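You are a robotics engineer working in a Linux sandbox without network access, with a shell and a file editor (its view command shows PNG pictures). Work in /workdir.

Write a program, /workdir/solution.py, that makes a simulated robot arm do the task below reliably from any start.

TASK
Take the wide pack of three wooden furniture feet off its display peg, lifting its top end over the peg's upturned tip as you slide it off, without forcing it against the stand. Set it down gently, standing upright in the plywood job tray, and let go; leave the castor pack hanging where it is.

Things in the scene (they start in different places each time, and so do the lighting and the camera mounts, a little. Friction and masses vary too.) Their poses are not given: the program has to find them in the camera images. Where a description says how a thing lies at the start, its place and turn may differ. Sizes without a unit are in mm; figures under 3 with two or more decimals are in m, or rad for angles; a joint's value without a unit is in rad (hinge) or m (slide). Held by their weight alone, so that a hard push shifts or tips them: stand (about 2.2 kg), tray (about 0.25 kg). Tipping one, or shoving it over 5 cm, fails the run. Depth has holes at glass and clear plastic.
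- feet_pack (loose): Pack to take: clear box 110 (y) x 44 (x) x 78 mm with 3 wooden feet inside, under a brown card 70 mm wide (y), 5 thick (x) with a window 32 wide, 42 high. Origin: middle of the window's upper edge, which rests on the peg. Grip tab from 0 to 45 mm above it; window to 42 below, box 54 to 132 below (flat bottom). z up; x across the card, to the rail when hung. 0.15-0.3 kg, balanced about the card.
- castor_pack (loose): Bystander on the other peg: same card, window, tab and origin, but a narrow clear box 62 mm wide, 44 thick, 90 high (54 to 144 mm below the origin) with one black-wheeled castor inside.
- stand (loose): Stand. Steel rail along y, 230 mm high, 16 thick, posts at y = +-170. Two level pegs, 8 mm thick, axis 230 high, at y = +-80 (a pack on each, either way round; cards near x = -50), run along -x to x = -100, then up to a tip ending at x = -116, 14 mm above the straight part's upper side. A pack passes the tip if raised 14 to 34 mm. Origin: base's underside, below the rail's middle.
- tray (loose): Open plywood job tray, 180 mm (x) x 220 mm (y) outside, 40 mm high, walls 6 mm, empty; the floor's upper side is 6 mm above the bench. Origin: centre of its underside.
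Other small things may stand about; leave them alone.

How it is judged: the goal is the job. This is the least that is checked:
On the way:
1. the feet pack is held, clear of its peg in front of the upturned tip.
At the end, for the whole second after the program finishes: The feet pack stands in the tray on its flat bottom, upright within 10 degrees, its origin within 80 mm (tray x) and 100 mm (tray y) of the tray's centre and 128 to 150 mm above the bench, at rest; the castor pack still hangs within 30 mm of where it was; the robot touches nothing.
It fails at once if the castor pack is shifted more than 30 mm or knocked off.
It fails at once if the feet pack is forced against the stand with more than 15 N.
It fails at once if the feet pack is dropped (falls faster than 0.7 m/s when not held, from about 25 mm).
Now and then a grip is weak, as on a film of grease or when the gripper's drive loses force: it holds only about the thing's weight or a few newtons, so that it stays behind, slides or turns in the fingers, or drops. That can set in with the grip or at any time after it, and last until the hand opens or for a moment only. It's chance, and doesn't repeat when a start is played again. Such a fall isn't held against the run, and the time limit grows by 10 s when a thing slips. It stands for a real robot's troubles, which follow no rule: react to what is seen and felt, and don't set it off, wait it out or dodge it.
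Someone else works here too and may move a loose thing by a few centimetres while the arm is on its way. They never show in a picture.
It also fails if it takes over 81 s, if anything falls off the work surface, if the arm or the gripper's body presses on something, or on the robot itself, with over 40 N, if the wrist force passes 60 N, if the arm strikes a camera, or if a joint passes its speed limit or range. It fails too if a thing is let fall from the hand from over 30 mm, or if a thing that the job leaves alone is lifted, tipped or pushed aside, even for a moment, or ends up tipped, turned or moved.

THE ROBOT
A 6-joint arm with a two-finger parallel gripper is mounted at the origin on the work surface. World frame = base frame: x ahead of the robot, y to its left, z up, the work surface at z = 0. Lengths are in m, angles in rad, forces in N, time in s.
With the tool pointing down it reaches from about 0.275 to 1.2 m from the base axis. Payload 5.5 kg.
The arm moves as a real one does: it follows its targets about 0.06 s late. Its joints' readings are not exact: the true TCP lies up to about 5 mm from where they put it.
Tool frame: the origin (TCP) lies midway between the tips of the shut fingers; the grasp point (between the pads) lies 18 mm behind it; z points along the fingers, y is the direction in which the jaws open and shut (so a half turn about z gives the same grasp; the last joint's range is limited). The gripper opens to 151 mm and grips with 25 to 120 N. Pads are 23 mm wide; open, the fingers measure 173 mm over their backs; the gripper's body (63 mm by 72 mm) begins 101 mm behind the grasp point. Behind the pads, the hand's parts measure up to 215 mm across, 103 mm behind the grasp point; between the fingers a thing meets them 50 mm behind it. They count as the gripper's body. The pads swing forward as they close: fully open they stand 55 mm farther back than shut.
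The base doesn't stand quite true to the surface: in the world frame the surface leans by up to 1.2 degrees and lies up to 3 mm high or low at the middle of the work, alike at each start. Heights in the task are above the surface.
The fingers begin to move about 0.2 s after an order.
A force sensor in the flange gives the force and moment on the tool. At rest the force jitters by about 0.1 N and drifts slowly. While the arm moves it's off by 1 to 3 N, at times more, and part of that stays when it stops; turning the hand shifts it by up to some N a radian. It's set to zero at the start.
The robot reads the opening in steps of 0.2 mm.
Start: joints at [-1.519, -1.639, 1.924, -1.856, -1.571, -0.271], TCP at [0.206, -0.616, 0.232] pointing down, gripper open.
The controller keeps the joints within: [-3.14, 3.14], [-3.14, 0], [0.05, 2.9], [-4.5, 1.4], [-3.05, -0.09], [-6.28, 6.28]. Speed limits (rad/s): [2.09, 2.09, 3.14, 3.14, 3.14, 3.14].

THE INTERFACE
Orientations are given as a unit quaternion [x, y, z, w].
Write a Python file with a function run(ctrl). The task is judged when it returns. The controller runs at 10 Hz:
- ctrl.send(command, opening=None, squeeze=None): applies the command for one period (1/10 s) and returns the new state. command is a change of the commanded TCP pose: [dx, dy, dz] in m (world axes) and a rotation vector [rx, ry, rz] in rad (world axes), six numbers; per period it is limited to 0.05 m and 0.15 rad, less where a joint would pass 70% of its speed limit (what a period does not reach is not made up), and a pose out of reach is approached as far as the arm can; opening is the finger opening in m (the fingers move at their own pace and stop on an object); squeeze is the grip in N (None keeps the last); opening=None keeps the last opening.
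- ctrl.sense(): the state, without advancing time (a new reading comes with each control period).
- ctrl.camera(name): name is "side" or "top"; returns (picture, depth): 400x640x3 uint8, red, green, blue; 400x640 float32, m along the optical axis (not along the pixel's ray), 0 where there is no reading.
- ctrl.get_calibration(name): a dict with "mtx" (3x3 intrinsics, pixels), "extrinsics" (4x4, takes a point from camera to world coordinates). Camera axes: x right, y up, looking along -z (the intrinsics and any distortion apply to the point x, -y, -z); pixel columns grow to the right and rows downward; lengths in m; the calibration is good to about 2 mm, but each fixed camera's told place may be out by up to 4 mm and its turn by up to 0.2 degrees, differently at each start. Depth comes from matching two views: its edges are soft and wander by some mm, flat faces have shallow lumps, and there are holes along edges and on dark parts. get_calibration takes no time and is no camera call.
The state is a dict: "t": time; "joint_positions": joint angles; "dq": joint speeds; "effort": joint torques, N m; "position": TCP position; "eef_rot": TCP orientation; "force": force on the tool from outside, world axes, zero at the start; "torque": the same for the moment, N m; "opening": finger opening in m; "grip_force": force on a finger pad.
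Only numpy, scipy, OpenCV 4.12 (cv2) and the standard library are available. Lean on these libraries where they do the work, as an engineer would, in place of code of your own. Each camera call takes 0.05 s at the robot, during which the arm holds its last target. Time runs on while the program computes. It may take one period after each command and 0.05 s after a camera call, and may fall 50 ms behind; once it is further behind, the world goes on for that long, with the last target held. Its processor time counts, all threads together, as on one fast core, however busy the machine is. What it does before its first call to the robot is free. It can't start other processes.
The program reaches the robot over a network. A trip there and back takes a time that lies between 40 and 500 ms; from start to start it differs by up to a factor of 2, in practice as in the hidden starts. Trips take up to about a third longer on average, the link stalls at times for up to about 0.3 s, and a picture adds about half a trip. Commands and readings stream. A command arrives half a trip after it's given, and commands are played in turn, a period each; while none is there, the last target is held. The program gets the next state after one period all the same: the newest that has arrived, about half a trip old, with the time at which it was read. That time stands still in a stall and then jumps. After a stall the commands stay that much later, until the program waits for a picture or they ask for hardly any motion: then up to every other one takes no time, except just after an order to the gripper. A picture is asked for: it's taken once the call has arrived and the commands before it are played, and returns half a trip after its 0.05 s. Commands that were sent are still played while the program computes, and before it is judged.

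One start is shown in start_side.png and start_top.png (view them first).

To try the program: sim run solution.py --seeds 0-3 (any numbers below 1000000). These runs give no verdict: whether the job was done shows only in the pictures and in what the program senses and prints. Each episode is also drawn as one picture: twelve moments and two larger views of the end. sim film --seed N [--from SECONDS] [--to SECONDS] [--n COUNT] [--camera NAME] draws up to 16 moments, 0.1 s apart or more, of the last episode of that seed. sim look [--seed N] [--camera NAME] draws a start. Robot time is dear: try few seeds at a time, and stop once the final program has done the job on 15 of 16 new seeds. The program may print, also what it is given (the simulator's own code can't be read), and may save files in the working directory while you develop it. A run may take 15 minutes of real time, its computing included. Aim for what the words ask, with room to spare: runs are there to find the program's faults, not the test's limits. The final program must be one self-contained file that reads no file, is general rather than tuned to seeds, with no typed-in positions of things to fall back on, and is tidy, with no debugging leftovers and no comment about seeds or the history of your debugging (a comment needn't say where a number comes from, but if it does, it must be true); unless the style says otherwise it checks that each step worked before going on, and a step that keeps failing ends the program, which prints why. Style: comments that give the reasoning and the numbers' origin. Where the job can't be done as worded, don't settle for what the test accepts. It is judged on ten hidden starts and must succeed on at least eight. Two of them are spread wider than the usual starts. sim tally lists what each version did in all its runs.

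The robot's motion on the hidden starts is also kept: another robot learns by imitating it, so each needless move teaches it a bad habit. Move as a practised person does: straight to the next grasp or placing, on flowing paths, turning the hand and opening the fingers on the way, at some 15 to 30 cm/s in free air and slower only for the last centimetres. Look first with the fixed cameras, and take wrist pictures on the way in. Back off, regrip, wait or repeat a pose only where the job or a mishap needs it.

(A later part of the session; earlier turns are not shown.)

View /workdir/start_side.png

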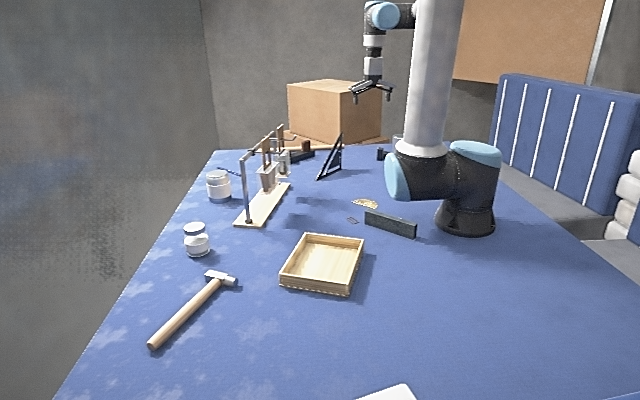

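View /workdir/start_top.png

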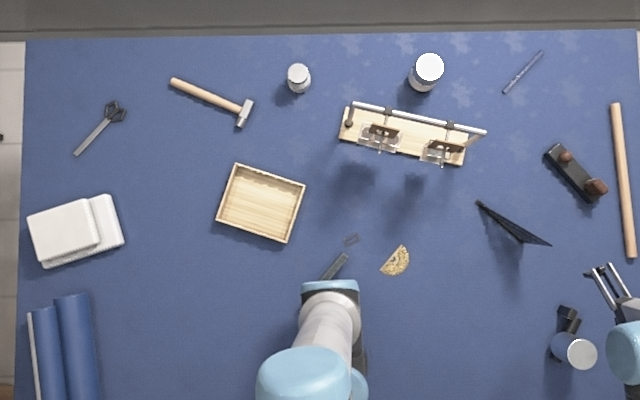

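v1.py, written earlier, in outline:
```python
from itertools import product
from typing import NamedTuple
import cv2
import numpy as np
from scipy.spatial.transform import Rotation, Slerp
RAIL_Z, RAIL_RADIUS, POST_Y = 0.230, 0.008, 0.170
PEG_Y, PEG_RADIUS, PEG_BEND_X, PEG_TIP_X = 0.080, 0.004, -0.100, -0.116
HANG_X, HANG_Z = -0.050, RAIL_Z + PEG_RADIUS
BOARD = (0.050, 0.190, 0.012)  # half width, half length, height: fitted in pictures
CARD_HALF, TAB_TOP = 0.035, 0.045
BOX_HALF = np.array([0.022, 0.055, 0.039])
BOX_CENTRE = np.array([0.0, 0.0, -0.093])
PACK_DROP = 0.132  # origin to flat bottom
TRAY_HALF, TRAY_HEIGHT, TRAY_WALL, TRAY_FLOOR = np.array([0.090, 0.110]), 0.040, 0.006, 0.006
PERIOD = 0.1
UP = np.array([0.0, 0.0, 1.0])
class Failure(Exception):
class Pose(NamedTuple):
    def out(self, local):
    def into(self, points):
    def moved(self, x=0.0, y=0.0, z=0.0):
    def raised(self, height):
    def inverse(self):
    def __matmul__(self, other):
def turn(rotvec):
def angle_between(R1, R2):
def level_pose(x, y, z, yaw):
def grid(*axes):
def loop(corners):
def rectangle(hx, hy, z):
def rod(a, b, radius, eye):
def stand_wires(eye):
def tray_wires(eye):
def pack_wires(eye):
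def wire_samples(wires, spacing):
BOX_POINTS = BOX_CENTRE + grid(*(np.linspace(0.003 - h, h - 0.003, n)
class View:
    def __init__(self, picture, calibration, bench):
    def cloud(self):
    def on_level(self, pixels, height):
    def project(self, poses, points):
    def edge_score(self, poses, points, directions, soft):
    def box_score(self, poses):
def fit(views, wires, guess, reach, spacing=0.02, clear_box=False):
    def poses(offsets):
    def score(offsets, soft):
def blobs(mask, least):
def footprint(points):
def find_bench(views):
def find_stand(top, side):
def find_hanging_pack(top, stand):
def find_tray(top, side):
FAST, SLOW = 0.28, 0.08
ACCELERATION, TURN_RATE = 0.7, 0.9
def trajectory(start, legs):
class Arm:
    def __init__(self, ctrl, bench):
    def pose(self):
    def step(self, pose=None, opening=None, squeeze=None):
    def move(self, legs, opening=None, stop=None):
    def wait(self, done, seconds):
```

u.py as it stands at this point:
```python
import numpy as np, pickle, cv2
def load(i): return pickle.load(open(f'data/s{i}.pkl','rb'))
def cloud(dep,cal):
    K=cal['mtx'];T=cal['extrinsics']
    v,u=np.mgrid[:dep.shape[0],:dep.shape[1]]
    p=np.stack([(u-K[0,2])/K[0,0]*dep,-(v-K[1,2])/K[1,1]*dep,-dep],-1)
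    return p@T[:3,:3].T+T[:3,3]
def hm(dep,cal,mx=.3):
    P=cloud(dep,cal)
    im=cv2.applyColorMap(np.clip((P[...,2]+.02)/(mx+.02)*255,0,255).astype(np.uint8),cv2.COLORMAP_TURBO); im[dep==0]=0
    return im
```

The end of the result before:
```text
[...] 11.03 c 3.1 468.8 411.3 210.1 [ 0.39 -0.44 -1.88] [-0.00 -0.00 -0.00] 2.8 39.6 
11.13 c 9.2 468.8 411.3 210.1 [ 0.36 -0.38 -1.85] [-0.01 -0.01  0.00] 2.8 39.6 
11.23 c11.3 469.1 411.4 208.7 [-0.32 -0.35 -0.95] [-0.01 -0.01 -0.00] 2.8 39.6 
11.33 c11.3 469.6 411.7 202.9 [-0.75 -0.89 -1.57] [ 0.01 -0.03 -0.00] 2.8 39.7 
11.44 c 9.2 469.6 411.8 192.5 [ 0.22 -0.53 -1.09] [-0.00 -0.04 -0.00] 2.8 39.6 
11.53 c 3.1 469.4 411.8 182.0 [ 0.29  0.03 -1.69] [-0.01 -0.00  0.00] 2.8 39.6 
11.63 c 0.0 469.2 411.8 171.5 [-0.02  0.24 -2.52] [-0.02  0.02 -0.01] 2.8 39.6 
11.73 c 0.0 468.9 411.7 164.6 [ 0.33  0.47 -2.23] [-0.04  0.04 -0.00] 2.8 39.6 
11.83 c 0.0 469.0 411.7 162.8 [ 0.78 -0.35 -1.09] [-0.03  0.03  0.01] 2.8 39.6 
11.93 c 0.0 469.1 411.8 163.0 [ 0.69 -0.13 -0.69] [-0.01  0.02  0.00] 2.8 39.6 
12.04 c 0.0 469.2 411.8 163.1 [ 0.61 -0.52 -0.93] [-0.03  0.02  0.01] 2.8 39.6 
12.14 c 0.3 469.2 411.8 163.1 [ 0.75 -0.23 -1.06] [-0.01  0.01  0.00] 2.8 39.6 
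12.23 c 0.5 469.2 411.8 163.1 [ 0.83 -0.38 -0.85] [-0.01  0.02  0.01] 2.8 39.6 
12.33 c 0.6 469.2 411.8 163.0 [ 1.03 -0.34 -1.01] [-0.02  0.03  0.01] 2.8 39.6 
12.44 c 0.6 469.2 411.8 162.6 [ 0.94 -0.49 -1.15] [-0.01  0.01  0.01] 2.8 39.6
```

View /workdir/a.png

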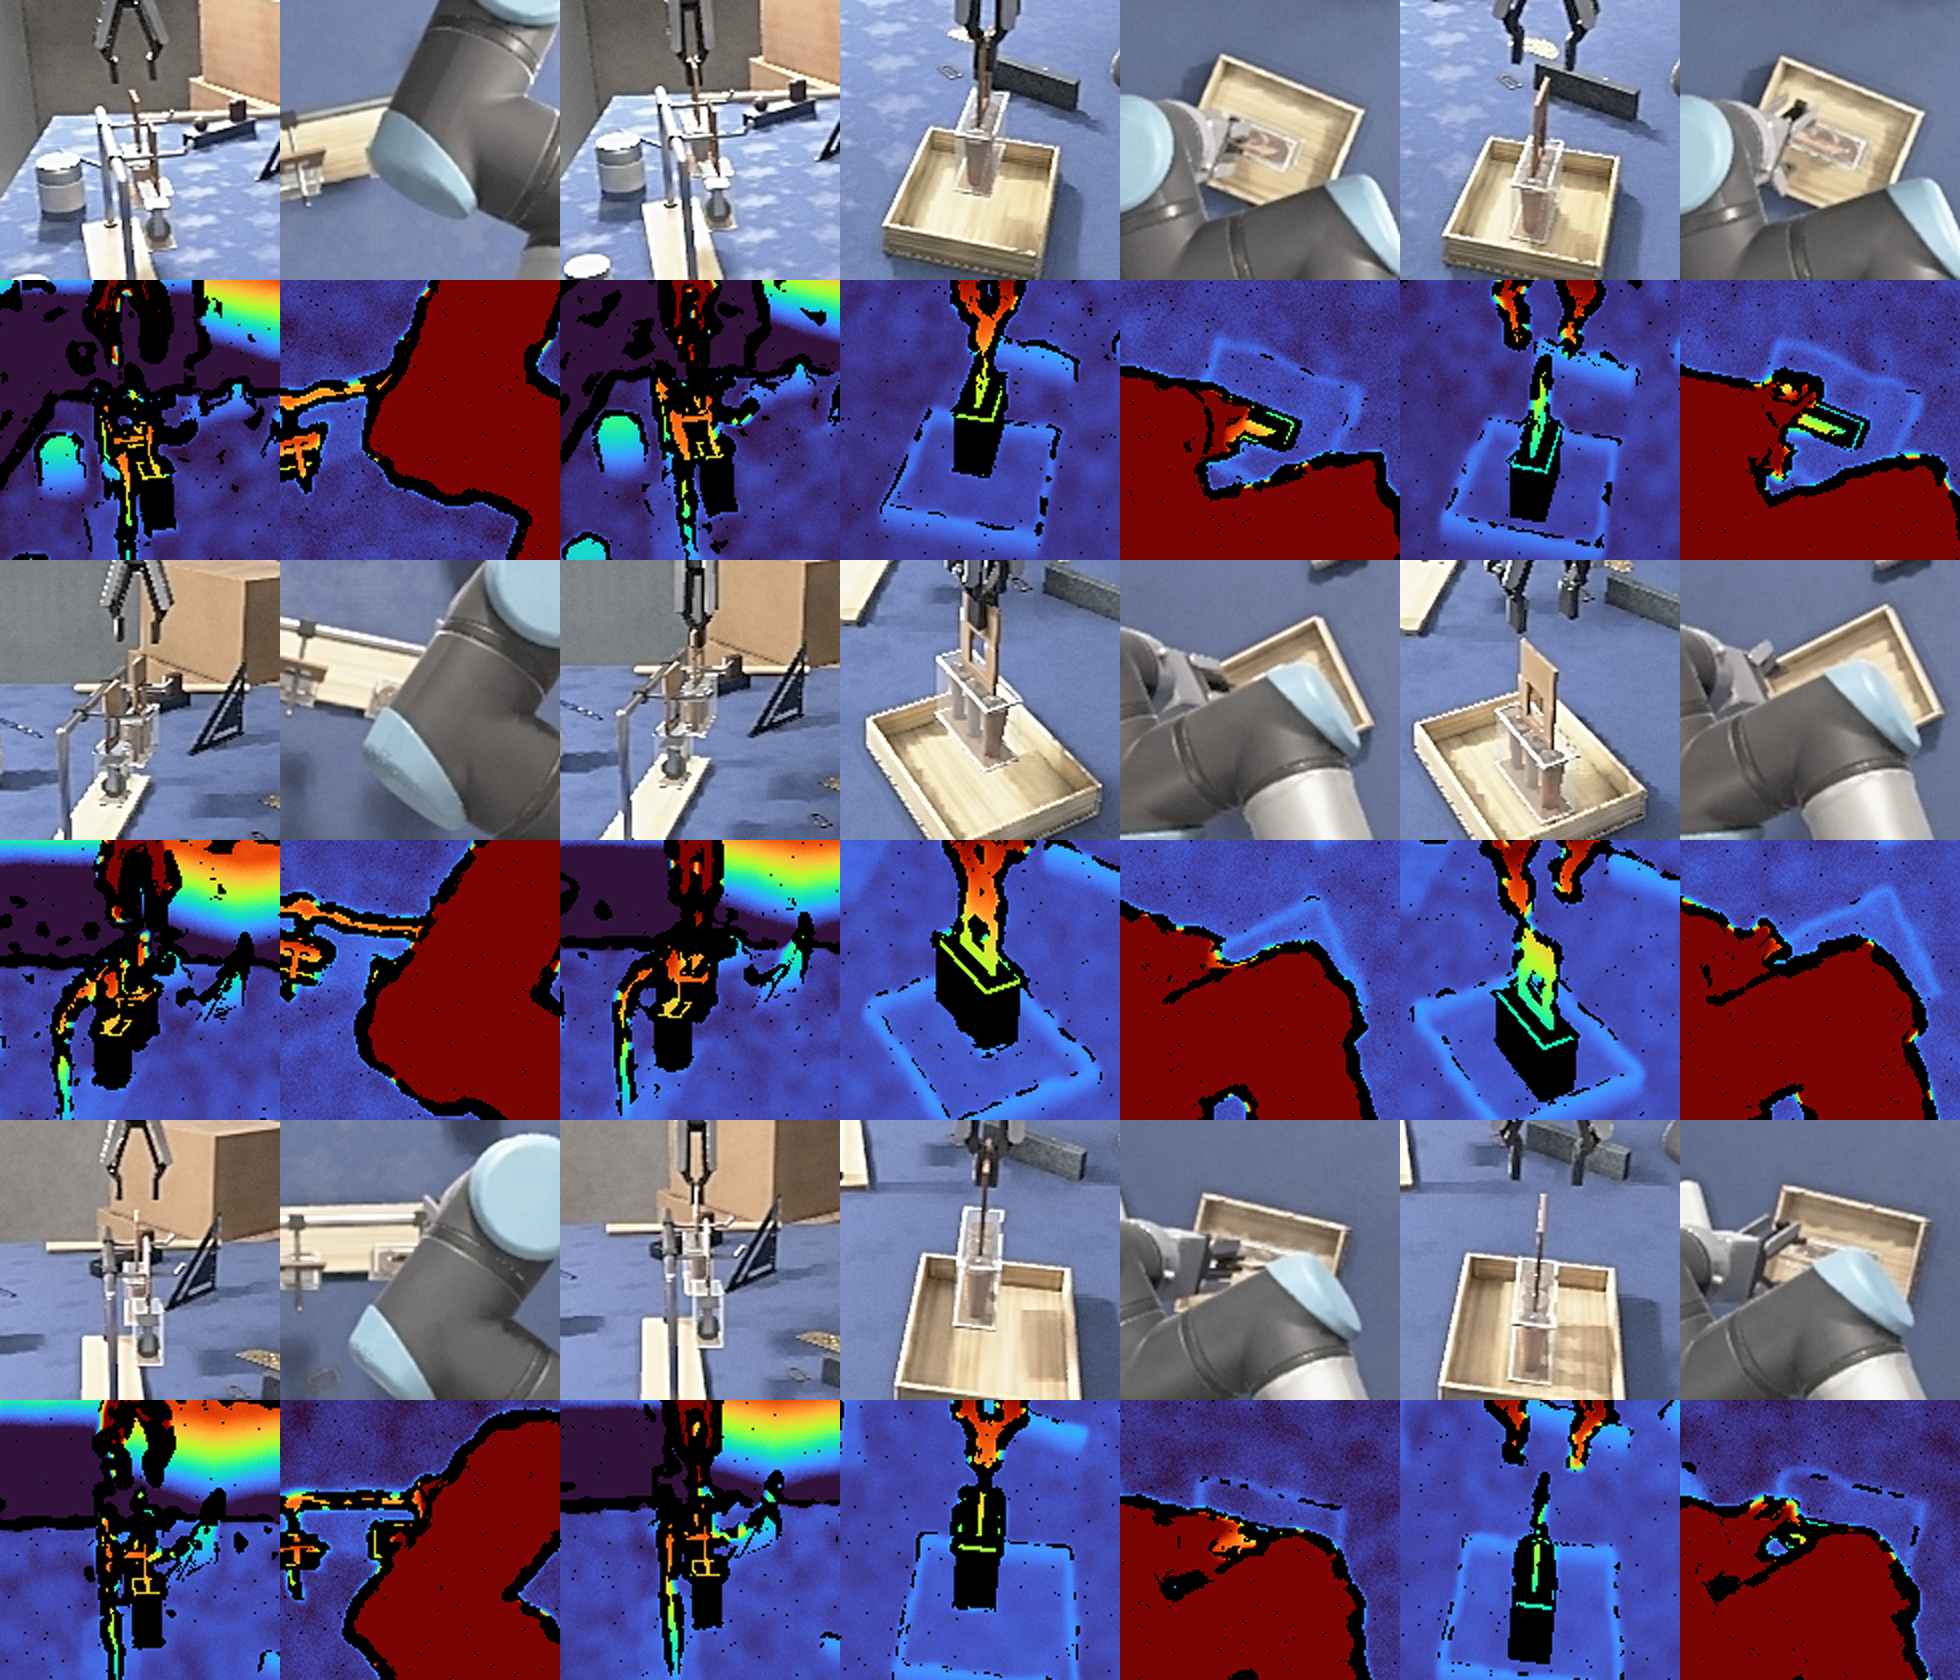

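```bash
cd /workdir; cat > t4.py <<'E'
import pickle,sys,v1
from v1 import *
v1.print=lambda *a:None
np.set_printoptions(suppress=True,precision=1)
for f in sys.argv[1:]:
    d=pickle.load(open(f'data/{f}.pkl','rb'));cal=d['cal']
    bench=find_bench([View(p[1],cal[p[0]],level_pose(0,0,0,0)) for p in d['pics'][:2]])
    V=[View(p[1],cal[p[0]],bench) for p in d['pics']];top,side=V[:2]
    stand=find_stand(top,side);pack=find_hanging_pack(top,stand);tray=find_tray(top,side)
    print(f)
    for k in(1,2,4):
        p,s=fit([V[k]],pack_wires,pack.raised(.012),(.016,0,.024,0,0,0),.01,True);print(' ',k,pack.into(p.p)*1000,round(s,2),[round(float(fit([V[k]],pack_wires,pack.raised(z),(.008,0,0,0,0,0),.01,True)[1]),2) for z in np.arange(-.004,.03,.004)])
    for k,h in((5,.055),(7,0)):
        g=fit([V[k]],tray_wires,tray,(.06,.06,0,0,0,.2))[0].raised(.138+h)
        for r in((.03,0,.03,0,0,0),(.03,.03,.03,0,0,0),(.03,.03,0,0,0,0)):
            p,s=fit([V[k]],pack_wires,g,r,.01,True);print('   ',k,g.into(p.p)*1000,round(s,2),end='')
        print()
def fk(q):
    T=np.eye(4);o=[]
    for t,dd,a,al in zip(q,[.1807,0,0,.17415,.11985,.11655],[0,-.6127,-.57155,0,0,0],[np.pi/2,0,0,np.pi/2,-np.pi/2,0]):
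        c,s,ca,sa=np.cos(t),np.sin(t),np.cos(al),np.sin(al)
        T=T@np.array([[c,-s*ca,s*sa,a*c],[s,c*ca,-c*sa,a*s],[0,sa,ca,dd],[0,0,0,1]])
    return T
for c,o,s in d['log'][::30]:print(fk(s['joint_positions'])[:3,3]*1000,s['position']*1000)
E
python3 t4.py r0 r1 r2 r3
```

```text
r0
  1 [ 9.7 -0.   0. ] 1.88 [1.83, 1.88, 1.76, 1.56, 1.47, 1.33, 1.42, 1.28, 1.25]
  2 [ 9.4 -0.  -5.3] 1.94 [1.93, 1.86, 1.84, 1.77, 1.72, 1.7, 1.59, 1.59, 1.5]
  4 [ 5.8 -0.  16. ] 1.94 [1.41, 1.55, 1.66, 1.82, 1.9, 1.94, 1.91, 1.81, 1.72]
    5 [-0.5 -0.   3.5] 1.83    5 [ -8.  -17.8 -13.8] 1.92    5 [-1. -2.  0.] 1.86
    7 [ 2.2  0.  -6.2] 1.71    7 [ -6.  -18.5 -22.2] 1.78    7 [ 3.  -0.8  0. ] 1.71
r1
  1 [ 3.2 -0.   6.5] 1.83 [1.74, 1.82, 1.8, 1.8, 1.75, 1.71, 1.66, 1.64, 1.62]
  2 [ 1.3 -0.   2. ] 1.88 [1.72, 1.87, 1.85, 1.8, 1.83, 1.73, 1.62, 1.68, 1.61]
  4 [ 3.  0. 13.] 1.9 [1.62, 1.66, 1.75, 1.74, 1.9, 1.82, 1.87, 1.82, 1.82]
    5 [1.4 0.  3.5] 1.84    5 [-2.  25.3 -9.3] 1.91    5 [ 0.  10.5  0. ] 1.9
    7 [ -1.7   0.  -15.2] 1.75    7 [ -5.8  26.3 -12.7] 1.92    7 [-3.  7.  0.] 1.8
r2
  1 [ 2.2  0.  -4.3] 1.86 [1.83, 1.85, 1.73, 1.64, 1.57, 1.49, 1.58, 1.56, 1.5]
  2 [ 2.2 -0.  -3.5] 1.92 [1.92, 1.84, 1.85, 1.78, 1.72, 1.65, 1.75, 1.65, 1.65]
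  4 [ 2.6  0.  19.8] 1.93 [1.48, 1.51, 1.62, 1.64, 1.76, 1.79, 1.93, 1.77, 1.72]
    5 [ 1.2  0.  -1.8] 1.82    5 [-15.5 -27.5 -23.8] 1.87    5 [-0.6 -4.6  0. ] 1.83
    7 [-15.3  -0.  -15.8] 1.87    7 [-16.   -1.4 -17.2] 1.87    7 [-2.7 17.8  0. ] 1.8
r3
  1 [4.8 0.  9. ] 1.99 [1.8, 1.95, 1.93, 1.95, 1.86, 1.86, 1.78, 1.73, 1.73]
  2 [ 5. -0.  1.] 1.97 [1.77, 1.95, 1.84, 1.88, 1.81, 1.79, 1.7, 1.71, 1.67]
  4 [ 5.7  0.  27.7] 2.23 [1.7, 1.79, 1.89, 1.98, 2.03, 2.09, 2.12, 2.16, 2.23]
    5 [-15.5  -0.    9.8] 2.12    5 [-16.5  13.8   0.2] 2.14    5 [-16.5  14.    0. ] 2.14
    7 [-2.  -0.  -0.3] 1.88    7 [ -1.7  31.7 -27.7] 1.89    7 [-2.  -0.3  0. ] 1.88
[-206.4  616.8  514.5] [ 206.2 -616.5  232. ]
[-533.3  171.4  565.1] [ 530.4 -171.4  282.6]
[-417.6  166.6  553.8] [ 414.4 -166.2  271.2]
[-401.4 -435.9  479.9] [398.5 435.6 197.4]
[-399.  -439.4  435.2] [396.2 439.2 152.8]
```

```bash
cd /workdir; cat > t5.py <<'E'
import pickle,sys,v1
from v1 import *
v1.print=lambda *a:None
np.set_printoptions(suppress=True,precision=2,linewidth=200)
def detail(v):
    g=np.sqrt(v.rgb.astype(np.float32));return cv2.GaussianBlur(g,(0,0),.6)-cv2.GaussianBlur(g,(0,0),2.5)
def shift(a,b,pack,offs,w=True):
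    pts=np.vstack([BOX_CENTRE+grid(*(np.linspace(-h,h,n) for h,n in zip(BOX_HALF,(9,7,9)))),wire_samples(pack_wires(None)[:8],.002)[0]])
    A,B=detail(a),detail(b)
    u,v,_=a.project(pack,pts);t=cv2.remap(A,u,v,1)[0];same=cv2.remap(B,u,v,1)[0]
    u,v,_=a.project(pack@Pose(offs,np.tile(np.eye(3),(len(offs),1,1))),pts)
    m=cv2.remap(B,u,v,1);old=cv2.remap(A,u,v,1)
    ncc=lambda x,y:(x*y).sum((-1,-2))/np.sqrt((x*x).sum((-1,-2))*(y*y).sum((-1,-2)))
    return ncc(t,m),ncc(t,m)-ncc(same,old)
for f in sys.argv[1:]:
    d=pickle.load(open(f'data/{f}.pkl','rb'));cal=d['cal']
    bench=find_bench([View(p[1],cal[p[0]],level_pose(0,0,0,0)) for p in d['pics'][:2]])
    V=[View(p[1],cal[p[0]],bench) for p in d['pics']];top,side=V[:2]
    stand=find_stand(top,side);pack=find_hanging_pack(top,stand)
    xs=np.arange(-.012,.0121,.0015);zs=np.arange(0,.031,.002);offs=grid(xs,[0],zs)
    print(f)
    for a,b in((1,2),(2,4)):
        for s in shift(V[a],V[b],pack,offs):print(a,b,offs[s.argmax()]*1000,s.reshape(len(xs),-1).max(0))
E
python3 t5.py r0 r1 r2 r3
```

```text
r0
1 2 [-0.  0.  0.] [0.99 0.91 0.71 0.4  0.17 0.05 0.01 0.01 0.05 0.11 0.15 0.17 0.18 0.19 0.2  0.2 ]
1 2 [-6.  0. 10.] [ 0.01  0.02  0.02  0.03  0.03  0.04  0.03  0.02 -0.01 -0.02 -0.02 -0.02 -0.    0.01  0.02  0.02]
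2 4 [-1.5  0.  24. ] [ 0.35  0.34  0.25  0.1  -0.02 -0.09 -0.08  0.01  0.16  0.34  0.53  0.63  0.64  0.61  0.54  0.44]
2 4 [-4.5  0.  26. ] [ 0.17  0.19  0.17  0.11  0.05  0.02 -0.03 -0.05  0.04  0.17  0.34  0.43  0.47  0.5   0.47  0.39]
r1
1 2 [-0.  0.  0.] [1.   0.9  0.69 0.51 0.41 0.38 0.36 0.35 0.31 0.28 0.28 0.3  0.34 0.36 0.39 0.41]
1 2 [4.5 0.  0. ] [0.02 0.02 0.02 0.01 0.01 0.01 0.01 0.   0.01 0.01 0.01 0.01 0.01 0.02 0.02 0.01]
2 4 [-0.  0.  0.] [0.81 0.71 0.55 0.46 0.42 0.41 0.41 0.41 0.4  0.41 0.46 0.51 0.53 0.53 0.52 0.48]
2 4 [-3.  0. 24.] [0.09 0.04 0.02 0.06 0.12 0.19 0.21 0.21 0.19 0.2  0.24 0.27 0.27 0.25 0.22 0.17]
r2
1 2 [-0.  0.  0.] [ 0.91  0.82  0.65  0.38  0.11 -0.06 -0.1  -0.11 -0.02  0.05  0.08  0.09  0.05  0.05  0.04  0.04]
1 2 [ 9.  0. 20.] [0.07 0.09 0.09 0.07 0.03 0.04 0.04 0.04 0.06 0.08 0.1  0.1  0.09 0.09 0.09 0.08]
2 4 [3. 0. 0.] [0.47 0.43 0.33 0.22 0.13 0.12 0.16 0.2  0.27 0.32 0.38 0.41 0.41 0.35 0.25 0.19]
2 4 [6. 0. 0.] [0.39 0.38 0.35 0.32 0.28 0.27 0.28 0.28 0.3  0.3  0.33 0.35 0.34 0.29 0.17 0.13]
r3
1 2 [-0.  0.  0.] [0.99 0.91 0.73 0.56 0.4  0.28 0.2  0.15 0.13 0.12 0.1  0.09 0.11 0.17 0.23 0.27]
1 2 [ 6.  0. 28.] [0.03 0.03 0.03 0.04 0.04 0.04 0.03 0.03 0.02 0.02 0.02 0.03 0.04 0.05 0.06 0.05]
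2 4 [-0.  0.  0.] [0.8  0.76 0.67 0.55 0.46 0.4  0.38 0.4  0.46 0.51 0.53 0.51 0.46 0.4  0.33 0.27]
2 4 [ 3.  0. 20.] [0.12 0.12 0.14 0.15 0.17 0.21 0.25 0.32 0.39 0.46 0.49 0.48 0.44 0.36 0.26 0.18]
```

```bash
cd /workdir; cat > z.py <<'E'
from u import *
import sys
from v1 import View,level_pose,Pose
rows=[]
for f in sys.argv[1:]:
    d=pickle.load(open(f'data/{f}.pkl','rb'));row=[]
    s=d['pics'][4][2]
    for k in(2,4):
        n,pic,_,i=d['pics'][k]
        v=View(pic,d['cal'][n],level_pose(0,0,0,0));u,w,_=v.project(Pose(s['position'],np.eye(3)),np.array([[0,0,-.08]]))
        g=lambda a:cv2.resize(cv2.getRectSubPix(np.ascontiguousarray(a),(50,76),(int(u[0,0])+.5,int(w[0,0])+.5)),None,fx=7,fy=7,interpolation=cv2.INTER_CUBIC)
        row+=[g(pic[0][...,::-1])]
    row+=[g(hm(pic[1],d['cal'][n]))]
    rows.append(np.vstack(row))
cv2.imwrite('a.png',np.hstack(rows))
E
python3 z.py r0 r1 r2 r3
```

View /workdir/a.png

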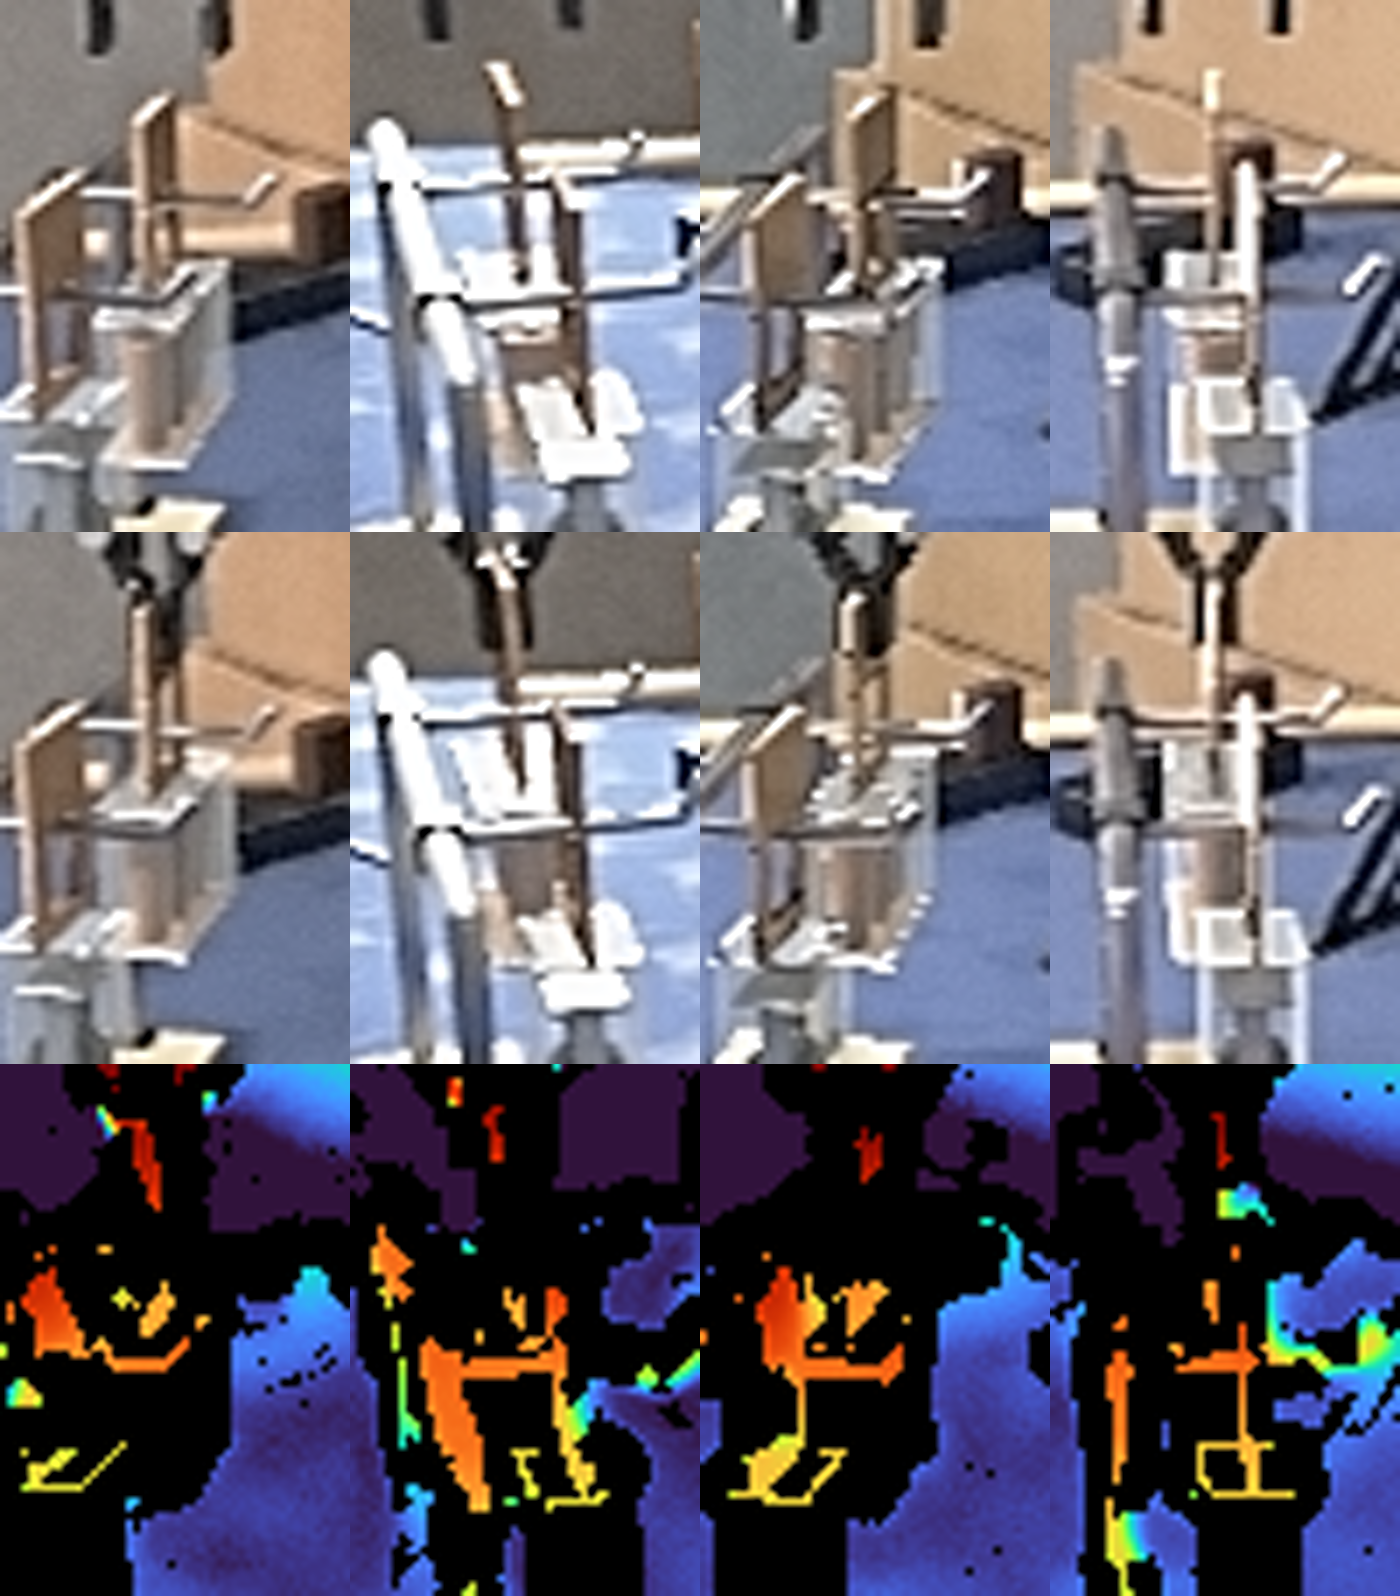

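```bash
cd /workdir; cat > t5.py <<'E'
import pickle,sys,v1
from v1 import *
v1.print=lambda *a:None
np.set_printoptions(suppress=True,precision=2,linewidth=200)
def detail(v,s):
    g=np.sqrt(v.rgb.astype(np.float32));return cv2.GaussianBlur(g,(0,0),.6)
def cub(c,h):return np.array(c)+grid(*([-k,k] for k in h))
def shift(a,b,pack,offs,stand,castor,sg):
    free=np.ones(a.depth.shape,np.float32)
    for P,c in((castor,cub(BOX_CENTRE-[0,0,.006],(.022,.031,.045))),(castor,cub((0,0,-.005),(.005,.035,.05))),(stand,cub((0,0,.23),(.01,.17,.01))),(stand,cub((-.06,.08,.232),(.06,.004,.007)))):
        if a.project(P,c)[2].mean()>a.project(pack,c*0)[2].mean():continue
        u,v,_=a.project(P,c);cv2.fillConvexPoly(free,cv2.convexHull(np.int32(np.c_[u[0],v[0]].round())),0)
    pts=np.vstack([BOX_CENTRE+grid(*(np.linspace(-h,h,n) for h,n in zip(BOX_HALF+[0,0,.008],(7,6,15))))])
    A,B=detail(a,sg),detail(b,sg)
    u,v,_=a.project(pack,pts);t=cv2.remap(A,u,v,1);w=cv2.remap(free,u,v,1)
    u,v,_=a.project(pack@Pose(offs[:,:3],turn(offs[:,3:])),pts)
    m=cv2.remap(B,u,v,1);w=(w*cv2.remap(free,u,v,1))[...,None]
    if sg:
      C=np.array([[1,1,1],[3,0,-3]]).T; t=t@C;m=m@C
    cen=lambda x:x-(x*w).sum(1,keepdims=True)/w.sum(1,keepdims=True)
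    x,y=cen(t),cen(m)
    return (w*x*y).sum((-1,-2))/np.sqrt((w*x*x).sum((-1,-2))*(w*y*y).sum((-1,-2)))
for f in sys.argv[1:]:
    d=pickle.load(open(f'data/{f}.pkl','rb'));cal=d['cal']
    bench=find_bench([View(p[1],cal[p[0]],level_pose(0,0,0,0)) for p in d['pics'][:2]])
    V=[View(p[1],cal[p[0]],bench) for p in d['pics']];top,side=V[:2]
    stand=find_stand(top,side);pack=find_hanging_pack(top,stand)
    py=-stand.into(pack.p)[1];x,y,z=stand.into(top.cloud().reshape(-1,3)).T
    cx=np.median(x[(x>-.11)&(x<-.018)&(abs(y-py)>.008)&(abs(y-py)<.035)&(abs(z-.25)<.045)])+.002
    s2=fit([V[2]],stand_wires,stand,(.01,.01,0,0,0,.03))[0]
    pack=fit([V[2]],pack_wires,s2@(stand.inverse()@pack),(.016,0,0,0,0,0),.01,True)[0]
    xs=np.arange(-.009,.0091,.0015);zs=np.arange(0,.031,.002);offs=grid(xs,[0],zs,[0],[0],[-.1,-.05,0,.05,.1])
    print(f)
    for a,b,sg in((1,2,1),(2,4,0),(2,4,1)):
        s=shift(V[a],V[b],pack,offs,s2,s2.moved(cx,py,HANG_Z),sg);print(a,b,offs[s.argmax()][[0,2,5]]*1000,s.reshape(len(xs),len(zs),-1).max((0,2)))
E
python3 t5.py r0 r1 r2 r3
```

```text
r0
1 2 [-0.  0.  0.] [0.99 0.96 0.87 0.76 0.65 0.6  0.57 0.55 0.54 0.53 0.5  0.45 0.38 0.32 0.29 0.27]
2 4 [ -1.5  24.  -50. ] [0.21 0.27 0.33 0.37 0.41 0.44 0.49 0.55 0.59 0.64 0.67 0.72 0.73 0.69 0.65 0.57]
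2 4 [ -1.5  24.  -50. ] [0.27 0.33 0.39 0.43 0.47 0.51 0.55 0.6  0.64 0.68 0.71 0.75 0.75 0.72 0.68 0.61]
r1
1 2 [-0.  0.  0.] [1.   0.96 0.87 0.8  0.75 0.66 0.59 0.57 0.54 0.49 0.48 0.49 0.48 0.5  0.52 0.5 ]
2 4 [-0. 14.  0.] [0.68 0.73 0.77 0.8  0.85 0.89 0.9  0.91 0.91 0.91 0.9  0.86 0.84 0.87 0.78 0.65]
2 4 [-0. 18.  0.] [0.65 0.7  0.74 0.78 0.82 0.87 0.89 0.89 0.9  0.9  0.9  0.87 0.85 0.86 0.78 0.65]
r2
1 2 [-0.  0.  0.] [0.96 0.93 0.87 0.76 0.64 0.58 0.55 0.5  0.46 0.44 0.42 0.36 0.32 0.31 0.29 0.24]
2 4 [ 1.5 22.  50. ] [0.32 0.38 0.43 0.47 0.5  0.52 0.51 0.54 0.58 0.62 0.69 0.74 0.73 0.66 0.56 0.41]
2 4 [ 1.5 22.  50. ] [0.39 0.45 0.49 0.53 0.56 0.58 0.58 0.61 0.64 0.68 0.74 0.78 0.77 0.71 0.63 0.5 ]
r3
1 2 [-0.  0.  0.] [1.   0.93 0.84 0.77 0.7  0.6  0.53 0.5  0.46 0.39 0.35 0.31 0.33 0.37 0.29 0.35]
2 4 [ 1.5 24.   0. ] [0.53 0.57 0.6  0.61 0.62 0.63 0.65 0.65 0.68 0.72 0.73 0.76 0.81 0.79 0.63 0.53]
2 4 [-0. 24.  0.] [0.54 0.58 0.59 0.61 0.62 0.63 0.64 0.66 0.69 0.73 0.75 0.77 0.81 0.79 0.64 0.54]
```

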